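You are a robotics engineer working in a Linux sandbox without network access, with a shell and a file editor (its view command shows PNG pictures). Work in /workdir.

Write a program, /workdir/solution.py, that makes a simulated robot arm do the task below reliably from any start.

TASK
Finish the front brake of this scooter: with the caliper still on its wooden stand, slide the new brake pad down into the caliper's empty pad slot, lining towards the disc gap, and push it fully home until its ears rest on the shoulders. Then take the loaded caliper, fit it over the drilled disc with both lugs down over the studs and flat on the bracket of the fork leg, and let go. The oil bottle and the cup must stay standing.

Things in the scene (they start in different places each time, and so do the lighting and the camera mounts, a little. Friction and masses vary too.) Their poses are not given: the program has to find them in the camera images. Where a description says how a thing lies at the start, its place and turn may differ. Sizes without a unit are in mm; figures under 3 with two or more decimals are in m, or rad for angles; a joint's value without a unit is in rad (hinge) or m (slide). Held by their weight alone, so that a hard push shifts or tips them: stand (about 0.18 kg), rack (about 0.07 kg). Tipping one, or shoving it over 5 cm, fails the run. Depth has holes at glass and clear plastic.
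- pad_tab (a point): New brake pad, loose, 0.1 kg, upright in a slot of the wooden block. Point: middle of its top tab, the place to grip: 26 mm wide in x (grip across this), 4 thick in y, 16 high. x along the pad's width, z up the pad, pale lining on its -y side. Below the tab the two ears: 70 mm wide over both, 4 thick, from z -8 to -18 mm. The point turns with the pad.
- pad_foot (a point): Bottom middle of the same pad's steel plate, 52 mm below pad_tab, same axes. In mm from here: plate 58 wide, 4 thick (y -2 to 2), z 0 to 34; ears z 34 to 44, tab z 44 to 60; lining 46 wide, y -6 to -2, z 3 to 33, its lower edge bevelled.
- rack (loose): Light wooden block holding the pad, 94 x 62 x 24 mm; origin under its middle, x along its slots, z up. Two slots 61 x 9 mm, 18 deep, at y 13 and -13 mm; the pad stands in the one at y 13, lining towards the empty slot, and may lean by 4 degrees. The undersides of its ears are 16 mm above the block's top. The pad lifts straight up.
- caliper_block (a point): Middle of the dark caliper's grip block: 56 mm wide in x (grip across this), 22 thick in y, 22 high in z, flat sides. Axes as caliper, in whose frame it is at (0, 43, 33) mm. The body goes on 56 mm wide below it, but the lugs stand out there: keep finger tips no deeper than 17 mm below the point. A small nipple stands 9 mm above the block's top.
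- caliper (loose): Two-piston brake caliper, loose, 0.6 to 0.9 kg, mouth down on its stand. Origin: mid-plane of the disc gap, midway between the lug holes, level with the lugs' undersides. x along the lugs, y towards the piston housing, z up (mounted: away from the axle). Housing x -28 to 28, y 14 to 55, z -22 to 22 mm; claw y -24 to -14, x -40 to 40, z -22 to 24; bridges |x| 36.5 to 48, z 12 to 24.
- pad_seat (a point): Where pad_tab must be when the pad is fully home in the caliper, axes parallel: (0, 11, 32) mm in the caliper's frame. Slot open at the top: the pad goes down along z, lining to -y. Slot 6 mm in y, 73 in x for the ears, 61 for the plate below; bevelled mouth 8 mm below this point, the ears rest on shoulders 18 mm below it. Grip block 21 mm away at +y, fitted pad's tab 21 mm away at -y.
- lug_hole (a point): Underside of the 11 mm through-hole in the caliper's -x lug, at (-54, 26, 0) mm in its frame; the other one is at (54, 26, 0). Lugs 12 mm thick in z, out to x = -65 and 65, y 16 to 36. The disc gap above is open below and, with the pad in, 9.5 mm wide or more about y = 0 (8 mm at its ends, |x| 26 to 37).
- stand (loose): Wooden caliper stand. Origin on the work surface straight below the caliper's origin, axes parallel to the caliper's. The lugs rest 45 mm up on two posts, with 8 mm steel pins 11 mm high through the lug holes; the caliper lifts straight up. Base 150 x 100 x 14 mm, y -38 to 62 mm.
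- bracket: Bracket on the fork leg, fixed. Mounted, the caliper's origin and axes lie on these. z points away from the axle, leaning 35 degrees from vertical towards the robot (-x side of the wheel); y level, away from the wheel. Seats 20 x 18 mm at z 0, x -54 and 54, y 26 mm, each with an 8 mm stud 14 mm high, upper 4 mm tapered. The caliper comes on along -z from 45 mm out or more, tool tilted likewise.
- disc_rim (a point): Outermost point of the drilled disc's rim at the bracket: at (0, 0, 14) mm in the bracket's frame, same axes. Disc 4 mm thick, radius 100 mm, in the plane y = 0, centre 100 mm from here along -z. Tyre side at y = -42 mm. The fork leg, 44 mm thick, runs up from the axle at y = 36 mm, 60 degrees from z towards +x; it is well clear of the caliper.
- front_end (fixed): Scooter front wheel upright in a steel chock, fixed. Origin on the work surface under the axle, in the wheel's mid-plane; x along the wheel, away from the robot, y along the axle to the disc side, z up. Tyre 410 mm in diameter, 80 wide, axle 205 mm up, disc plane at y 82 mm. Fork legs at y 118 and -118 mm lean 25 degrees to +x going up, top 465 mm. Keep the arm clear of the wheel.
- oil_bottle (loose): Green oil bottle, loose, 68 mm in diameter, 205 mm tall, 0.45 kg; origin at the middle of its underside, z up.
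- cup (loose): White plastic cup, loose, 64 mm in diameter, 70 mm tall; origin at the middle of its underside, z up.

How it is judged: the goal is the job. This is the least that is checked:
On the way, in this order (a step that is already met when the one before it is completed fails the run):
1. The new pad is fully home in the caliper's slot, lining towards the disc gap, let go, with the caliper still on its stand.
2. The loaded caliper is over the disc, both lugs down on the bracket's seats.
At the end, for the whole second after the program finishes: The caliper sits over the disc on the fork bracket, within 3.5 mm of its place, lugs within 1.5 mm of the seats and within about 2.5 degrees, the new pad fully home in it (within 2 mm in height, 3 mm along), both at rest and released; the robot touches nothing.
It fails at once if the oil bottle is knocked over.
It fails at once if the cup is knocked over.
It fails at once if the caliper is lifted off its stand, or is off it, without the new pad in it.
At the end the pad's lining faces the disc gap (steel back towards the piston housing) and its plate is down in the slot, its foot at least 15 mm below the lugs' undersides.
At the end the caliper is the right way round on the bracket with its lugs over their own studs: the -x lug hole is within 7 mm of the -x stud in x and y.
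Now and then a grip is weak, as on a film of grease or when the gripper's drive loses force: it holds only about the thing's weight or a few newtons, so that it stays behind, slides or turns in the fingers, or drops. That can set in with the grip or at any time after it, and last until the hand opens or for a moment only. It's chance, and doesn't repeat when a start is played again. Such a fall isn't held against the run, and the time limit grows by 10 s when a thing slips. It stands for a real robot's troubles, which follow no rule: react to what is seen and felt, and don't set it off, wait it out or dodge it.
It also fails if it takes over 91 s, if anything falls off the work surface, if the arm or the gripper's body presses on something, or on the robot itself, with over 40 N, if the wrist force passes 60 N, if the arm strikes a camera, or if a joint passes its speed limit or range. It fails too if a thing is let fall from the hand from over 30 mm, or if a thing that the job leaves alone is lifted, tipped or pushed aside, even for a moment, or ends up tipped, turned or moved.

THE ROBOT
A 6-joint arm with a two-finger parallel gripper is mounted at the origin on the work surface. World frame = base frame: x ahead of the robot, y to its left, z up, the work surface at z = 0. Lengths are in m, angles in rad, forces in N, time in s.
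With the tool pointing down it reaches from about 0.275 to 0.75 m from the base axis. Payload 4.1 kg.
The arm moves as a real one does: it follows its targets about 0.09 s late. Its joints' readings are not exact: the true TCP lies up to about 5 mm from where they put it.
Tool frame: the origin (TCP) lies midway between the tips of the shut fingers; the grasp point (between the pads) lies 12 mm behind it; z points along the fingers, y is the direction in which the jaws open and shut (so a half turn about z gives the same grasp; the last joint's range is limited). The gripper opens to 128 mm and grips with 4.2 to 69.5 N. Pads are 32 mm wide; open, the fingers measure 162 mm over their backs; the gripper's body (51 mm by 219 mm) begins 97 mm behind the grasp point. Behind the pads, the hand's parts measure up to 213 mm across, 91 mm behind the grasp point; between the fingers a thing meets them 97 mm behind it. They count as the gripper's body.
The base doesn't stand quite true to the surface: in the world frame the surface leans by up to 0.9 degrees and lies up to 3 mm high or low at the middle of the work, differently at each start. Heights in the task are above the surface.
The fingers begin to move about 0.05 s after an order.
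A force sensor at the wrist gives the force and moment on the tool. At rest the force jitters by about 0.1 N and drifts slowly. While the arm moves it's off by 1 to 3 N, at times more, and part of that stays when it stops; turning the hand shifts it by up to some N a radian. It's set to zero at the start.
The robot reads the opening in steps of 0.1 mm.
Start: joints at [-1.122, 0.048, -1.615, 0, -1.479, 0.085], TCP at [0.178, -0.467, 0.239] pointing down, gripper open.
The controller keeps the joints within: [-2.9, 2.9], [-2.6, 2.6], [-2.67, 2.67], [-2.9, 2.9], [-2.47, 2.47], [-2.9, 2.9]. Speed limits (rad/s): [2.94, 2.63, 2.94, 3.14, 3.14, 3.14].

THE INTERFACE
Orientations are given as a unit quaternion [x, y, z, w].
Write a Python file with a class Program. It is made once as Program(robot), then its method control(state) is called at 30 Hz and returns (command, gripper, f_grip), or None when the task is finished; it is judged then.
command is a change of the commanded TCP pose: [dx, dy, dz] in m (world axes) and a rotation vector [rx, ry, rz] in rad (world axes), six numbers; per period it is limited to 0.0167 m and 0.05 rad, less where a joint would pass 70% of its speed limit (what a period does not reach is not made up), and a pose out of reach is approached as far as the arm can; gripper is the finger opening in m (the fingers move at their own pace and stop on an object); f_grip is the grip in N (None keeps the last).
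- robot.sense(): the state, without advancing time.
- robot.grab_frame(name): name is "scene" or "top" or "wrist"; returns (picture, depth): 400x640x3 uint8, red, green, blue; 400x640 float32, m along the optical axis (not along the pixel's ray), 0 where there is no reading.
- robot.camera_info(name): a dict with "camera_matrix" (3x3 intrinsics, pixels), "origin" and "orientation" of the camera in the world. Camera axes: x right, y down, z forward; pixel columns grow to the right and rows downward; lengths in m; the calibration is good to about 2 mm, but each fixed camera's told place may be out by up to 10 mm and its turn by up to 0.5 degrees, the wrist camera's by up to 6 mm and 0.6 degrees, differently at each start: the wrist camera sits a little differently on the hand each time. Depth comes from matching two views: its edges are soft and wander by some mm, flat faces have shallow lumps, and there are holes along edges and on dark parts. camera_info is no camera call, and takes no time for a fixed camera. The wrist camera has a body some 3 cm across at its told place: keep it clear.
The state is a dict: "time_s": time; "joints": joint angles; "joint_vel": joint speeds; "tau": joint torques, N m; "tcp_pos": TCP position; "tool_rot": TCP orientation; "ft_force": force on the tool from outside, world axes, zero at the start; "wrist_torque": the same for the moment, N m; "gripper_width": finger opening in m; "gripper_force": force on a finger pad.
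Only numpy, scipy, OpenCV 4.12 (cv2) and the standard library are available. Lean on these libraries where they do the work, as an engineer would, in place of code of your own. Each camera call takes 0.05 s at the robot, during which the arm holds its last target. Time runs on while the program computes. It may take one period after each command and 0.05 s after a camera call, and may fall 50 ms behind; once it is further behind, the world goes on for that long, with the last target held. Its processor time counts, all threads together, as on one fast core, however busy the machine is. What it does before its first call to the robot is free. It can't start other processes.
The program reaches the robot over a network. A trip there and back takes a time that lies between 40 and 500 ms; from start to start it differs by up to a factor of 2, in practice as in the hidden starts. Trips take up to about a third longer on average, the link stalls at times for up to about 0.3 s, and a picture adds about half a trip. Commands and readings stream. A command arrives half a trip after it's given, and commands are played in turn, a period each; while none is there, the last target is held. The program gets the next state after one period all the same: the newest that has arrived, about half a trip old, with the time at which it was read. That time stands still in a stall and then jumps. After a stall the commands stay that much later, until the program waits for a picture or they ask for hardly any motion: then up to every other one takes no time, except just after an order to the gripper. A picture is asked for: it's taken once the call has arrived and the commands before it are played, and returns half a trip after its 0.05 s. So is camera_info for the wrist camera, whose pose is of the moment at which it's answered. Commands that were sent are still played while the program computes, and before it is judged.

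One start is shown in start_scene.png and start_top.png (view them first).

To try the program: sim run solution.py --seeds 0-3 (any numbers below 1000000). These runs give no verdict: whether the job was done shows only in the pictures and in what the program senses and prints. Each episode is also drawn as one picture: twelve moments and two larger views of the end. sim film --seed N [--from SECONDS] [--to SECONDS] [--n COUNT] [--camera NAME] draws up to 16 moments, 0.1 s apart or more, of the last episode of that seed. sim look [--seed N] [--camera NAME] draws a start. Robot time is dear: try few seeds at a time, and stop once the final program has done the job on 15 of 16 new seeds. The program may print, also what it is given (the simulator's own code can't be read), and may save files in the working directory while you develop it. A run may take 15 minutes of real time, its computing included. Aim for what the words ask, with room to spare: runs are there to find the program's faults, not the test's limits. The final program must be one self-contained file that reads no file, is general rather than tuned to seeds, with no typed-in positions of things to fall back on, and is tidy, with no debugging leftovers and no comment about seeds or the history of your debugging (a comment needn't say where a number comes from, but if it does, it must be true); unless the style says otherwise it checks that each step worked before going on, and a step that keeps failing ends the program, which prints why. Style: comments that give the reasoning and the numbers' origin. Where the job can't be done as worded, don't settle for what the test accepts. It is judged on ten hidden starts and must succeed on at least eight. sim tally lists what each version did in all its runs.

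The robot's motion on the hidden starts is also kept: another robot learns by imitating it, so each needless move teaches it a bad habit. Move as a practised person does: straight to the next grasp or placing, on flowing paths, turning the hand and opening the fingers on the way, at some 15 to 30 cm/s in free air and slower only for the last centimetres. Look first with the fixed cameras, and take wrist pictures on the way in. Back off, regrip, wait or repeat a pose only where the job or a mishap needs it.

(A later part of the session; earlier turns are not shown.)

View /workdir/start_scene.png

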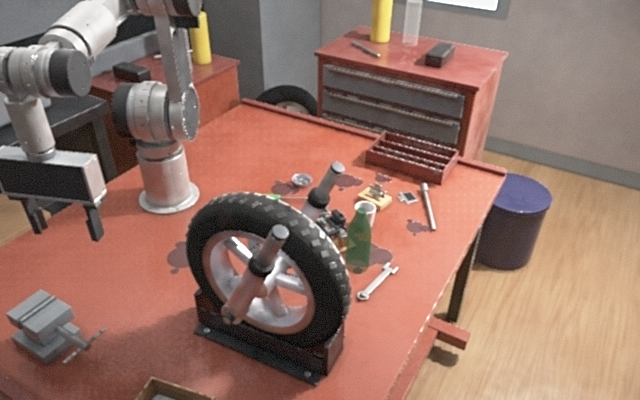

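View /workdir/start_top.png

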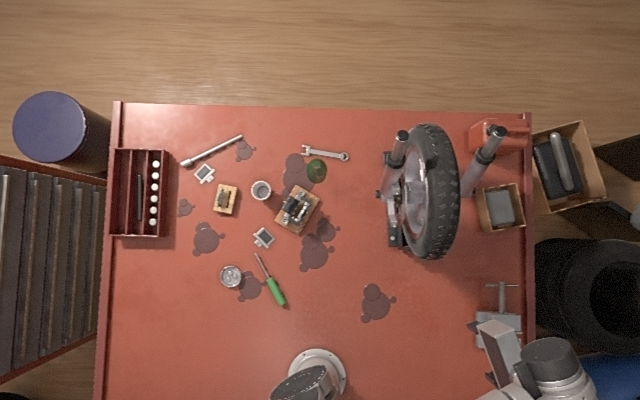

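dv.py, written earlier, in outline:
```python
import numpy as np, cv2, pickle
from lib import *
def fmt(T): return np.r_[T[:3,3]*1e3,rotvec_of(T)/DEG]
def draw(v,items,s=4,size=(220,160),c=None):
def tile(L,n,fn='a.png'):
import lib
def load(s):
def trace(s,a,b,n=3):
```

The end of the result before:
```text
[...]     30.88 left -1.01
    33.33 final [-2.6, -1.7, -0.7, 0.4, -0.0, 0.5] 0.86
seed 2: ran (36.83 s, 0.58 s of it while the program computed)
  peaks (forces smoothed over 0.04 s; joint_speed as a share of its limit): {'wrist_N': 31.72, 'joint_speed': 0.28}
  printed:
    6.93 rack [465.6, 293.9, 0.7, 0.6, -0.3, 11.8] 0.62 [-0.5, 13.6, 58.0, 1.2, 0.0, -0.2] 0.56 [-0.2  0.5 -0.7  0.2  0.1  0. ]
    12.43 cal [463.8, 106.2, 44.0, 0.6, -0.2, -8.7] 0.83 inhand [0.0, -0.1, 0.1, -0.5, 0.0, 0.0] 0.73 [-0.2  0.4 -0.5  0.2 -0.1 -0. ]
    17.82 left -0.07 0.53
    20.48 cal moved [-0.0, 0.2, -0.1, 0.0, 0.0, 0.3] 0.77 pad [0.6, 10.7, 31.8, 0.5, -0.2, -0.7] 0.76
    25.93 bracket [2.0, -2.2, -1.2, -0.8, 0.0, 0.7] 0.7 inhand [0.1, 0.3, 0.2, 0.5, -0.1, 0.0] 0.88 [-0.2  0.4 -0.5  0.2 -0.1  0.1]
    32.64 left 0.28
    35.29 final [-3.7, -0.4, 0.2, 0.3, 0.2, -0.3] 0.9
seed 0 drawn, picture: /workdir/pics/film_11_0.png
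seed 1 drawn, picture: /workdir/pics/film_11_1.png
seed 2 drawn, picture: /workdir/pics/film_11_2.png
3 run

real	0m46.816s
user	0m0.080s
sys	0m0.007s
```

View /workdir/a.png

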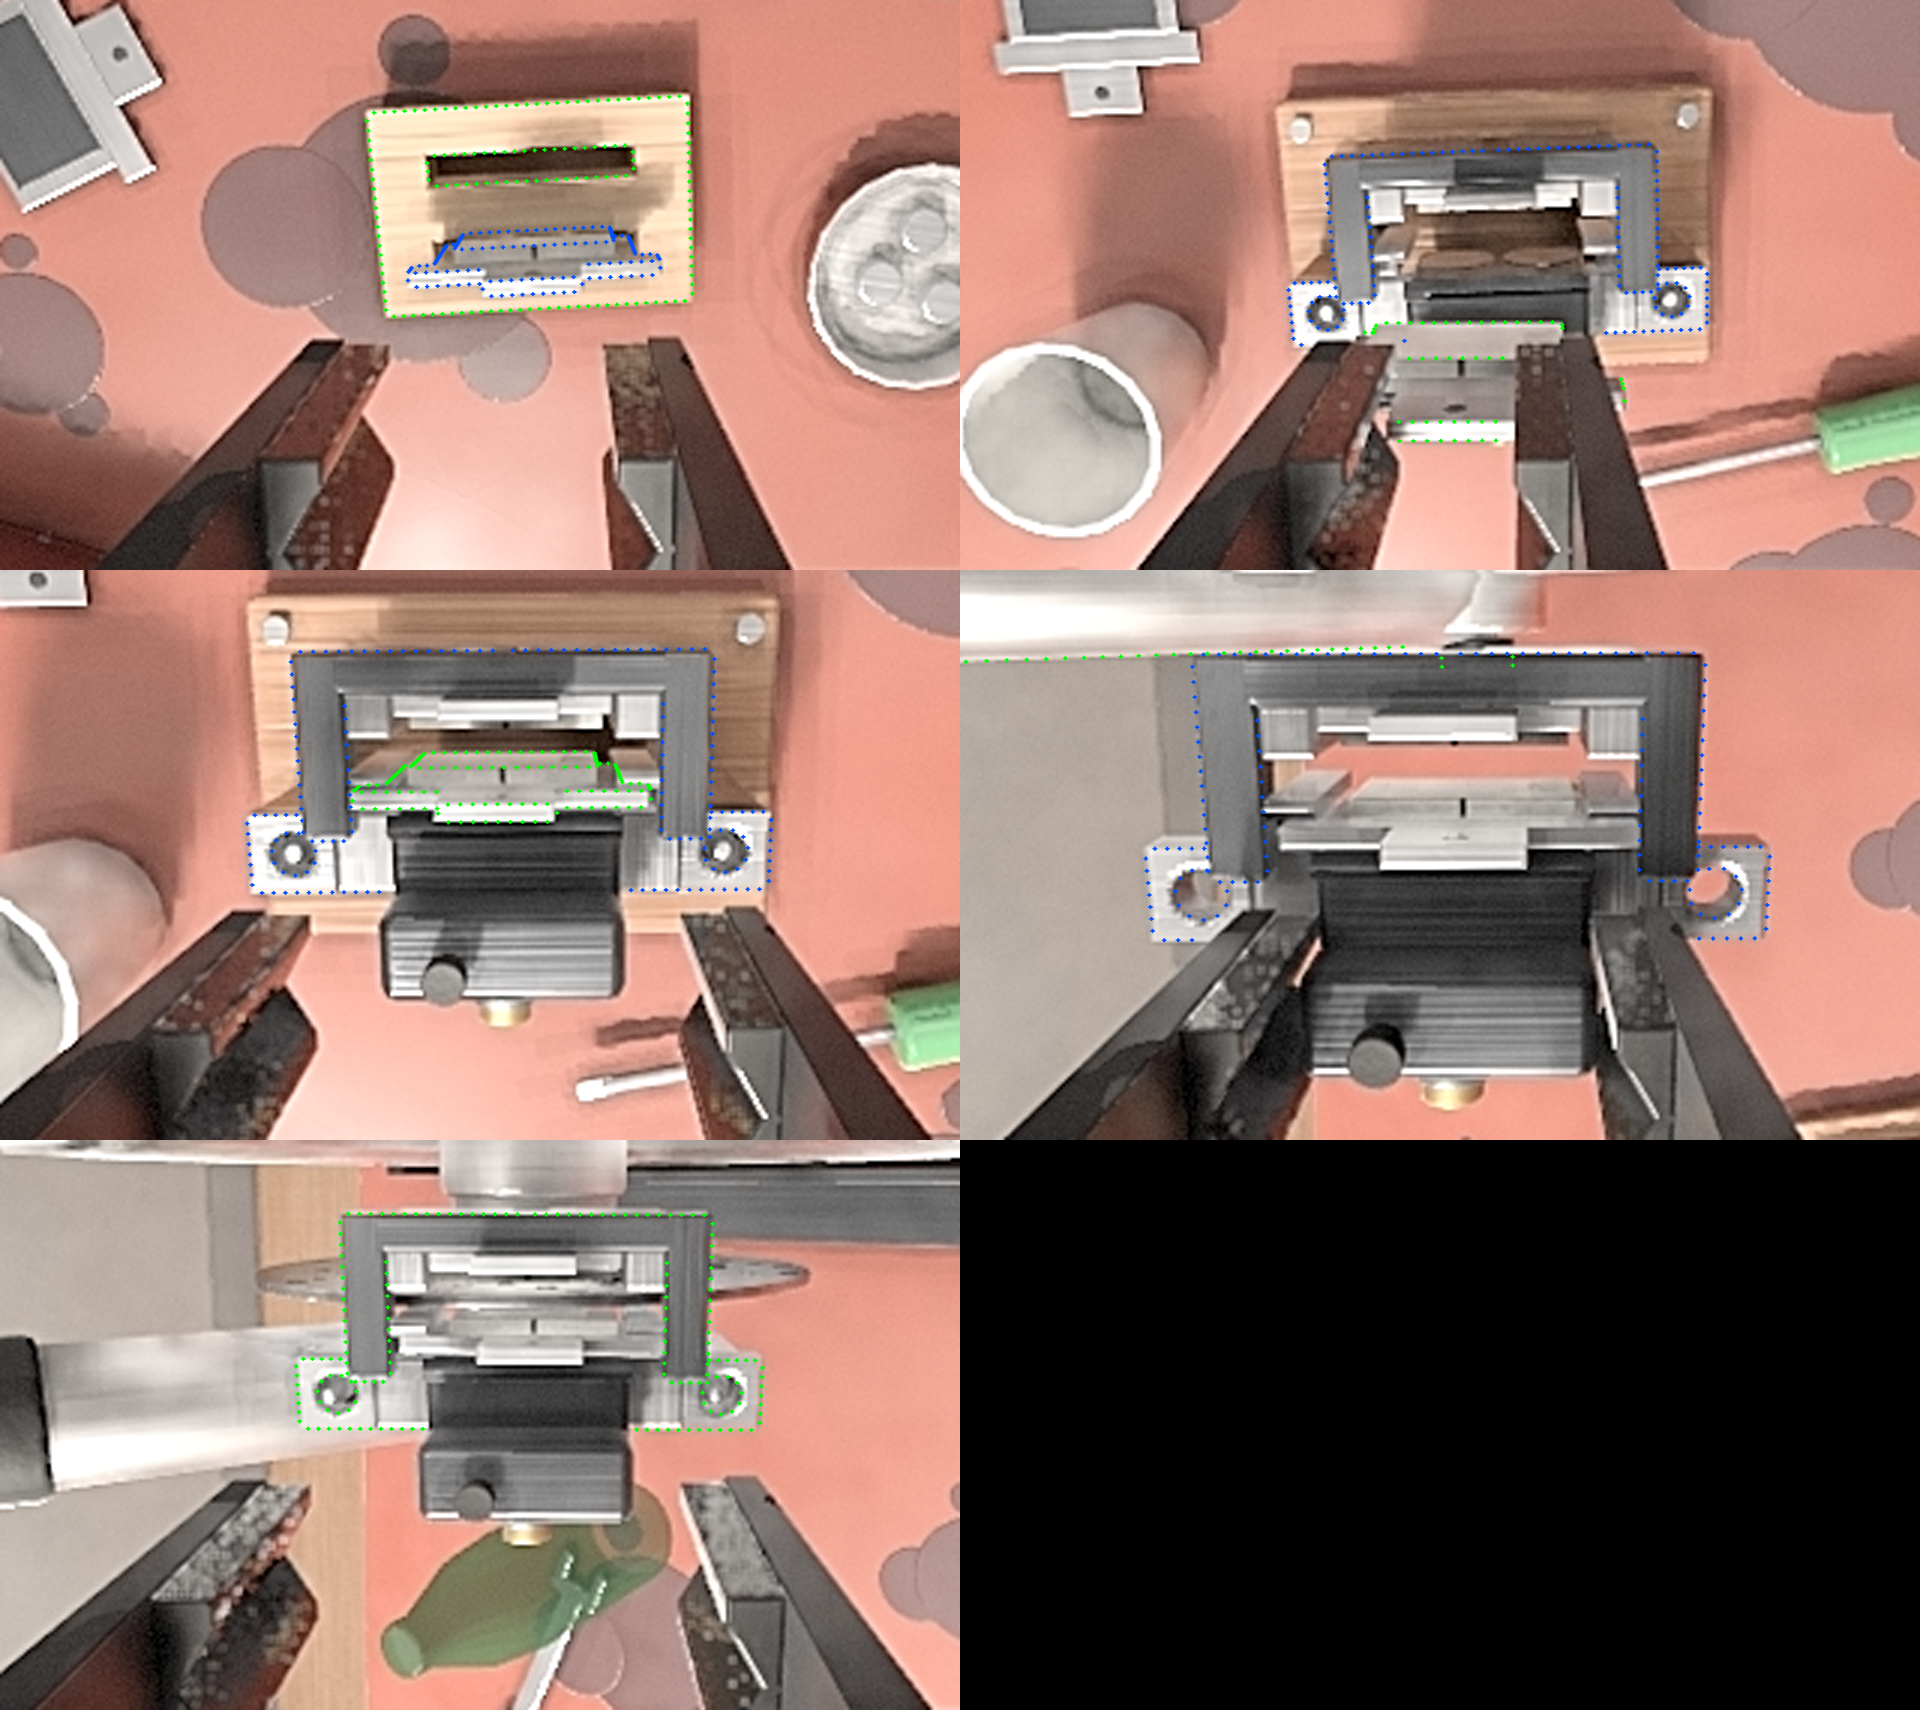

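```bash
cd /workdir; cat > t9.py <<'E'
from dv import *
import sys
O=[]
for s in sys.argv[1:]:
    L=load(s)
    i,_,B,_=[f for f in L['fits'] if f[1]=='FORK'][0]
    for j in (i,i+1):
        a,st=L['views'][j]; v=View(*a); C=[f for f in L['fits'] if f[1]=='CALIPER' and f[0]==j][0][2]
        v.blockers=[(hand_shape(st['gripper_width']),from_quat(st['tcp_pos'],st['tool_rot'])),(CALIPER,C)]
        T,ag=locate_bracket(v,B); W,_=v.fit(WHEEL,B,5,.3,(4,2,2),edges=False)
        print(s,j,fmt(inv(B)@T),round(ag,2),'wheel',fmt(inv(B)@W)[:3],'cal',fmt(inv(T)@C)[:3])
        if j==i: O.append(draw(v,[(FORK,T)],6,(300,90),(240,100)))
tile(O,1)
E
python3 t9.py 0 1 2; python3 -c "
from dv import *
trace(0,12.8,18,5); print(); trace(0,26.5,32.5,5); print(); trace(2,29,33.6,5)"
```

View /workdir/a.png

```text
0 5 [-0.33 -0.02 -0.19  0.02 -0.03  0.01] 0.7 wheel [ 0.02  0.08 -0.04] cal [-1.84 78.93 54.41]
0 6 [-2.75  0.98 -1.02 -0.81 -0.07 -0.5 ] 0.87 wheel [-1.29 -0.55  0.36] cal [-1.06 -1.14  0.46]
1 5 [-0.27  0.07  0.09 -0.29 -0.07 -0.02] 0.67 wheel [-0.09  0.16  0.15] cal [ 2.82 75.03 49.08]
1 6 [-1.7  -1.91 -0.61  0.4   0.03  0.48] 0.56 wheel [-0.91 -2.64 -0.46] cal [-0.9   0.19 -0.1 ]
2 5 [-0.07 -0.19  0.06  0.01  0.07  0.07] 0.77 wheel [-0.08 -0.11  0.14] cal [-0.8  82.27 57.34]
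2 6 [-2.49  1.05  0.08 -1.04  0.11 -0.48] 0.88 wheel [-0.45 -0.64  1.34] cal [-1.21 -1.43  0.04]
12.95 [502.5 154.  128.2] lead [ 2.   0.6 -6.5] F [-0.4 -0.1 -1.1] M [-0.01  0.02 -0.  ] w 25.1 g 30.0
13.12 [504.5 154.9 124.7] lead [-0.2  0.7 -4.2] F [-0.   0.3 -0.8] M [-0.01 -0.01 -0.  ] w 25.1 g 30.0
13.28 [504.5 155.2 123.2] lead [-0.3  0.4 -3.9] F [-0.3  0.  -0.9] M [-0.02  0.01 -0.  ] w 25.1 g 30.0
13.45 [504.3 155.4 121.8] lead [-0.2  0.2 -3.8] F [-0.2  0.5 -0.6] M [-0.01 -0.    0.01] w 25.1 g 30.0
13.59 [504.2 155.4 120.6] lead [-0.1  0.2 -3.8] F [-0.1  0.1 -0.9] M [-0.01  0.   -0.  ] w 25.1 g 30.0
13.78 [504.1 155.4 119. ] lead [-0.   0.1 -3.5] F [-0.1  0.1 -0.7] M [ 0.    0.01 -0.  ] w 25.1 g 30.0
13.94 [504.1 155.4 117.8] lead [-0.   0.1 -4.5] F [-0.3  0.3 -0.7] M [-0. -0.  0.] w 25.1 g 30.0
14.08 [504.1 155.4 116.7] lead [-0.   0.1 -9.8] F [-0.1  0.3 -0.6] M [ 0. -0.  0.] w 25.1 g 30.0
14.28 [504.1 155.4 115.2] lead [ -0.    0.1 -14.9] F [-0.1  0.2 -0.8] M [-0.    0.01 -0.  ] w 25.1 g 30.0
14.45 [504.6 155.6 112.4] lead [ -0.6   0.1 -18.8] F [-0.1  0.2 -0.6] M [0. 0. 0.] w 25.1 g 30.0
14.62 [503.9 155.4 104.7] lead [  0.2   0.  -17.7] F [-0.3 -0.1 -1. ] M [-0.01  0.01 -0.  ] w 25.1 g 30.0
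14.77 [503.8 155.4  98.7] lead [  0.4  -0.  -16.9] F [ 0.1  0.3 -0.5] M [-0.01 -0.01  0.02] w 25.1 g 30.0
14.92 [504.2 155.6  93.2] lead [  0.    0.1 -13.7] F [-0.2 -0.1 -1. ] M [-0.01  0.01  0.01] w 25.1 g 30.0
15.12 [504.2 155.6  85.3] lead [ 0.1  0.1 -6.4] F [-0.   0.3 -0.8] M [0.01 0.   0.  ] w 25.1 g 30.0
15.26 [503.8 155.5  80.9] lead [ 0.4  0.1 -2.4] F [-0.2  0.1 -1.1] M [-0.01  0.02  0.01] w 25.1 g 30.0
15.45 [504.3 155.7  79.3] lead [-0.   0.1 -1.1] F [ 0.1  0.2 -0.8] M [-0.    0.01  0.  ] w 25.1 g 30.0
15.61 [504.5 155.8  79.1] lead [-0.2  0.2 -1.3] F [-0.2  0.1 -0.9] M [-0.01 -0.01 -0.  ] w 25.1 g 30.0
15.77 [504.4 155.7  78.6] lead [-0.1  0.1 -1.2] F [ 0.   0.  -0.7] M [-0.    0.    0.01] w 25.1 g 30.0
15.94 [504.3 155.7  78. ] lead [ 0.   0.1 -1. ] F [ 0.   0.4 -0.9] M [-0.01 -0.    0.01] w 25.1 g 30.0
16.11 [504.3 155.7  77.7] lead [-0.   0.1 -1. ] F [-0.1  0.2 -0.9] M [-0.    0.    0.01] w 25.1 g 30.0
16.27 [504.3 155.7  77.3] lead [-0.   0.1 -1. ] F [-0.1  0.2 -0.7] M [-0.01  0.01 -0.  ] w 25.1 g 30.0
16.40 [504.2 155.7  76.9] lead [ 0.1  0.1 -1. ] F [-0.4  0.2 -0.8] M [-0.01  0.03 -0.  ] w 25.1 g 30.0
16.59 [504.3 155.7  76.6] lead [-0.   0.1 -1.1] F [-0.2  0.2 -0.8] M [-0.01  0.01  0.  ] w 25.1 g 30.0
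16.75 [504.4 155.7  76.4] lead [-0.1  0.2 -1.3] F [-0.8  0.5  3.2] M [ 0.03  0.13 -0.01] w 25.1 g 30.0
16.93 [504.5 155.8  76.3] lead [-0.1  0.1 -0.4] F [-1.5  0.3  8.1] M [0.04 0.32 0.  ] w 25.1 g 30.0
17.10 [504.7 155.8  76.2] lead [-0.2  0.   0.1] F [-1.8  0.5 10.7] M [0.07 0.41 0.01] w 25.1 g 30.0
17.27 [504.8 155.9  76.1] lead [-0.3  0.1  0.2] F [-2.3  0.6 13.4] M [0.09 0.51 0.01] w 25.1 g 30.0
17.45 [504.7 155.9  76. ] lead [-0.2  0.   0.5] F [0.  0.1 0.5] M [-0.01 -0.01 -0.01] w 33.6 g 0.0
17.62 [504.7 155.9  76. ] lead [-0.2  0.1  4.1] F [-0.2  0.  -0. ] M [-0.    0.01 -0.01] w 67.0 g 0.0
17.79 [504.5 155.8  76. ] lead [-0.1  1.1 16.5] F [-0.2  0.2  0. ] M [ 0.   -0.    0.01] w 75.7 g 0.0
17.96 [503.7 155.5  76.3] lead [ 0.5  8.9 25. ] F [-0.   0.4 -0.1] M [-0.  0.  0.] w 76.0 g 0.0

26.52 [ 556.1 -144.7  323. ] lead [  1.   -0.6 -12.2] F [-4.3  0.6 -6.3] M [ 0.16  1.82 -0.08] w 55.7 g 65.0
26.67 [ 558.9 -144.9  321.2] lead [ -0.3  -0.2 -14. ] F [-3.7  0.4 -5.5] M [ 0.14  1.76 -0.07] w 55.7 g 65.0
26.86 [ 562.3 -145.   317. ] lead [ -0.6   0.1 -11.4] F [-4.3  0.2 -5.4] M [ 0.13  1.78 -0.08] w 55.7 g 65.0
26.92 [ 563.2 -144.9  315.2] lead [ -0.3   0.1 -10.5] F [-4.   0.3 -5.8] M [ 0.14  1.78 -0.09] w 55.7 g 65.0
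27.19 [ 567.4 -144.6  308.3] lead [ 0.3 -0.  -3.4] F [-3.8  0.1 -5.8] M [ 0.14  1.75 -0.07] w 55.7 g 65.0
27.34 [ 567.6 -144.6  307.7] lead [ 0.4 -0.1 -3.8] F [-4.   0.4 -5.7] M [ 0.16  1.8  -0.07] w 55.7 g 65.0
27.52 [ 568.8 -144.9  308. ] lead [-0.7  0.3 -4.4] F [-3.6  0.4 -5.6] M [ 0.14  1.75 -0.08] w 55.7 g 65.0
27.66 [ 569.2 -144.8  306.7] lead [-0.3  0.2 -4.1] F [-3.9  0.3 -5.8] M [ 0.15  1.77 -0.07] w 55.7 g 65.0
27.85 [ 569.8 -144.7  305.4] lead [-0.   0.2 -3.7] F [-4.1  0.1 -5.5] M [ 0.15  1.78 -0.07] w 55.7 g 65.0
28.02 [ 570.4 -144.7  304.7] lead [-0.1  0.2 -3.8] F [-4.   0.2 -5.7] M [ 0.14  1.78 -0.08] w 55.7 g 65.0
28.19 [ 571.  -144.6  303.8] lead [-0.1  0.2 -3.7] F [-4.   0.1 -5.5] M [ 0.14  1.78 -0.07] w 55.7 g 65.0
28.33 [ 571.4 -144.6  303.1] lead [-0.   0.2 -3.8] F [-3.8  0.2 -5.7] M [ 0.14  1.76 -0.08] w 55.7 g 65.0
28.42 [ 571.7 -144.6  302.7] lead [-0.   0.2 -4.3] F [-4.1  0.2 -5.2] M [ 0.13  1.83 -0.08] w 55.7 g 65.0
28.70 [ 572.4 -144.5  300.9] lead [ 0.4  0.1 -3.5] F [-5.6  0.2 -5.4] M [ 0.15  2.25 -0.1 ] w 55.7 g 65.0
28.81 [ 572.8 -144.5  300.3] lead [ 0.5  0.1 -3.8] F [-6.3  0.3 -5.3] M [ 0.16  2.41 -0.12] w 55.7 g 65.0
29.02 [ 573.3 -144.5  299.6] lead [ 0.4  0.2 -3.9] F [-7.5  0.3 -5. ] M [ 0.14  2.74 -0.13] w 55.7 g 65.0
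29.17 [ 573.8 -144.4  298.8] lead [ 0.4  0.2 -3.8] F [-8.3 -0.1 -5.1] M [ 0.15  2.9  -0.15] w 55.7 g 65.0
29.34 [ 574.4 -144.4  297.9] lead [ 0.4  0.2 -3.1] F [-9.1  0.4 -4.7] M [ 0.17  3.1  -0.15] w 55.7 g 65.0
29.52 [ 575.1 -144.4  297. ] lead [ 0.4  0.2 -2.4] F [-9.8  0.4 -4.9] M [ 0.15  3.21 -0.17] w 55.7 g 65.0
29.68 [ 575.6 -144.4  296.3] lead [ 0.4  0.2 -1.9] F [-9.8  0.2 -4.9] M [ 0.14  3.21 -0.17] w 55.7 g 65.0
29.85 [ 576.1 -144.4  295.5] lead [ 0.3  0.2 -1.3] F [-9.4  0.5 -5.1] M [ 0.16  3.17 -0.17] w 55.7 g 65.0
30.02 [ 576.5 -144.4  294.9] lead [ 0.3  0.2 -1. ] F [-9.2  0.5 -4.7] M [ 0.19  3.11 -0.15] w 55.7 g 65.0
30.15 [ 576.7 -144.4  294.6] lead [ 0.3  0.3 -1. ] F [-9.5  0.4 -4.6] M [ 0.21  3.18 -0.15] w 55.7 g 65.0
30.36 [ 576.9 -144.4  294.4] lead [ 0.3  0.3 -1. ] F [-9.7  0.4 -4.8] M [ 0.23  3.21 -0.15] w 55.7 g 65.0
30.51 [ 577.  -144.4  294.2] lead [ 0.2  0.3 -1.2] F [-9.5  0.5 -4.9] M [ 0.23  3.16 -0.14] w 55.7 g 65.0
30.69 [ 577.3 -144.4  293.8] lead [ 0.2  0.3 -1.1] F [-9.3  0.6 -4.7] M [ 0.26  3.14 -0.15] w 55.7 g 65.0
30.86 [ 577.5 -144.4  293.5] lead [ 0.2  0.3 -1.1] F [-8.8  1.3  1. ] M [ 0.35  3.38 -0.16] w 55.7 g 65.0
31.02 [ 577.5 -144.3  293.5] lead [ 0.1  0.3 -1.4] F [-9.6  1.8  5.6] M [ 0.41  3.85 -0.2 ] w 55.7 g 65.0
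31.18 [ 577.6 -144.3  293.4] lead [-0. -0.  0.] F [-9.9  2.4 11.1] M [ 0.48  4.2  -0.22] w 55.7 g 65.1
31.32 [ 577.6 -144.3  293.4] lead [-0.  -0.   0.1] F [-10.2   2.9  16.9] M [ 0.55  4.6  -0.26] w 55.7 g 65.1
31.52 [ 577.6 -144.3  293.4] lead [-0.  -0.   0.1] F [-11.2   3.2  21.4] M [ 0.6   5.04 -0.26] w 55.7 g 65.1
31.69 [ 578.9 -144.9  294.6] lead [-1.7  0.7  0. ] F [-1.6  0.  -1.5] M [-0.06  1.22 -0.  ] w 64.3 g 1.3
31.82 [ 579.5 -145.1  295.4] lead [-2.6  0.9  2.8] F [0.7 0.  0.3] M [-0.    0.69  0.01] w 75.1 g 0.0
32.01 [ 578.7 -144.7  294.9] lead [-1.5  0.4 15.4] F [0.4 0.2 0.3] M [-0.    0.71  0.01] w 76.0 g 0.0
32.17 [ 578.1 -144.5  294.2] lead [-0.3  0.1 41.3] F [0.5 0.1 0.5] M [0.01 0.72 0.  ] w 76.0 g 0.0
32.35 [ 576.8 -144.3  294.2] lead [ 0.8 -0.1 56. ] F [ 0.2  0.1 -0.1] M [0.01 0.72 0.  ] w 76.0 g 0.0

29.11 [586.7 -83.4 301. ] lead [-0.   0.1 -3.5] F [-4.  -0.2 -5.5] M [ 0.14  1.73 -0.06] w 55.7 g 65.0
29.30 [587.3 -83.4 300.1] lead [ 0.   0.1 -3.3] F [-4.2 -0.4 -5.4] M [ 0.14  1.72 -0.06] w 55.7 g 65.0
29.43 [587.6 -83.5 299.6] lead [-0.   0.1 -3.5] F [-4.  -0.2 -5.4] M [ 0.14  1.72 -0.07] w 55.7 g 65.0
29.61 [588.2 -83.5 298.9] lead [-0.   0.1 -3.5] F [-4.1 -0.1 -5.3] M [ 0.13  1.72 -0.07] w 55.7 g 65.0
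29.79 [588.6 -83.6 298. ] lead [ 0.2  0.1 -3.3] F [-4.9 -0.3 -5.2] M [ 0.11  1.9  -0.08] w 55.7 g 65.0
29.95 [589.  -83.6 297.3] lead [ 0.2  0.2 -3.3] F [-5.2 -0.4 -5. ] M [ 0.1   1.95 -0.06] w 55.7 g 65.0
30.12 [589.5 -83.7 296.6] lead [ 0.3  0.1 -3.3] F [-5.6 -0.5 -5.1] M [ 0.05  2.1  -0.08] w 55.7 g 65.0
30.29 [589.9 -83.7 295.9] lead [ 0.3  0.1 -3.3] F [-6.  -0.4 -5.1] M [ 0.03  2.19 -0.08] w 55.7 g 65.0
30.45 [590.4 -83.8 295.2] lead [ 0.3  0.2 -3.3] F [-6.3 -0.6 -4.9] M [ 0.05  2.3  -0.1 ] w 55.7 g 65.0
30.61 [590.8 -83.8 294.6] lead [ 0.3  0.2 -3.4] F [-6.9 -0.5 -5. ] M [ 0.03  2.4  -0.08] w 55.7 g 65.0
30.63 [590.9 -83.8 294.5] lead [ 0.3  0.2 -3.9] F [-7.1 -0.6 -4.8] M [ 0.02  2.41 -0.08] w 55.7 g 65.0
30.96 [591.8 -83.9 293.2] lead [ 0.3  0.2 -2.6] F [-7.7 -0.9 -4.6] M [-0.06  2.63 -0.1 ] w 55.7 g 65.0
31.07 [592.2 -83.9 292.7] lead [ 0.3  0.1 -2.3] F [-7.8 -0.9 -5. ] M [-0.04  2.66 -0.09] w 55.7 g 65.0
31.28 [592.5 -83.9 292.3] lead [ 0.2  0.1 -2.1] F [-8.9 -1.  -4.7] M [-0.1   2.9  -0.11] w 55.7 g 65.0
31.46 [593.  -84.  291.5] lead [ 0.2  0.1 -1.4] F [-8.9 -0.9 -4.7] M [-0.08  2.93 -0.1 ] w 55.7 g 65.0
31.55 [593.3 -84.  291.1] lead [ 0.2  0.1 -1.3] F [-9.3 -0.9 -4.8] M [-0.1   2.96 -0.1 ] w 55.7 g 65.0
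31.75 [593.6 -84.  290.6] lead [ 0.2  0.1 -1.1] F [-9.4 -1.2 -4.7] M [-0.12  3.07 -0.11] w 55.7 g 65.0
31.93 [593.8 -84.1 290.4] lead [ 0.1  0.1 -1.1] F [-9.7 -0.8 -4.4] M [-0.11  3.14 -0.11] w 55.7 g 65.0
32.12 [594.  -84.1 290.1] lead [ 0.1  0.1 -1. ] F [-9.9 -0.9 -4.5] M [-0.11  3.1  -0.12] w 55.7 g 65.0
32.30 [594.1 -84.1 290. ] lead [ 0.   0.1 -1.2] F [-11.2  -0.    2.6] M [ 0.06  3.32 -0.11] w 55.7 g 65.0
32.45 [594.1 -84.1 290. ] lead [-0.   0.1 -1.5] F [-12.    0.4   5.5] M [ 0.12  3.51 -0.13] w 55.7 g 65.0
32.61 [594.1 -84.1 290. ] lead [-0. -0.  0.] F [-13.5   1.5  13.8] M [ 0.32  3.83 -0.14] w 55.7 g 65.0
32.77 [594.1 -84.1 289.9] lead [-0. -0.  0.] F [-14.7   2.3  19.7] M [ 0.47  4.1  -0.15] w 55.7 g 65.0
32.96 [594.2 -84.1 289.9] lead [-0.  -0.   0.1] F [-16.5   3.3  27.1] M [ 0.67  4.46 -0.15] w 55.7 g 65.0
33.12 [594.1 -84.1 290. ] lead [-0.  0.  0.] F [-14.5   0.9  14.1] M [ 0.18  4.   -0.14] w 55.7 g 65.0
33.27 [596.  -84.3 291.8] lead [-2.6  0.1  0.5] F [ 0.1 -0.2  0.4] M [0.02 0.71 0.01] w 70.8 g 0.0
33.45 [595.6 -84.3 291.7] lead [-2.2  0.1  6.4] F [-0.1 -0.2  0.1] M [0.01 0.74 0.  ] w 75.9 g 0.0
```

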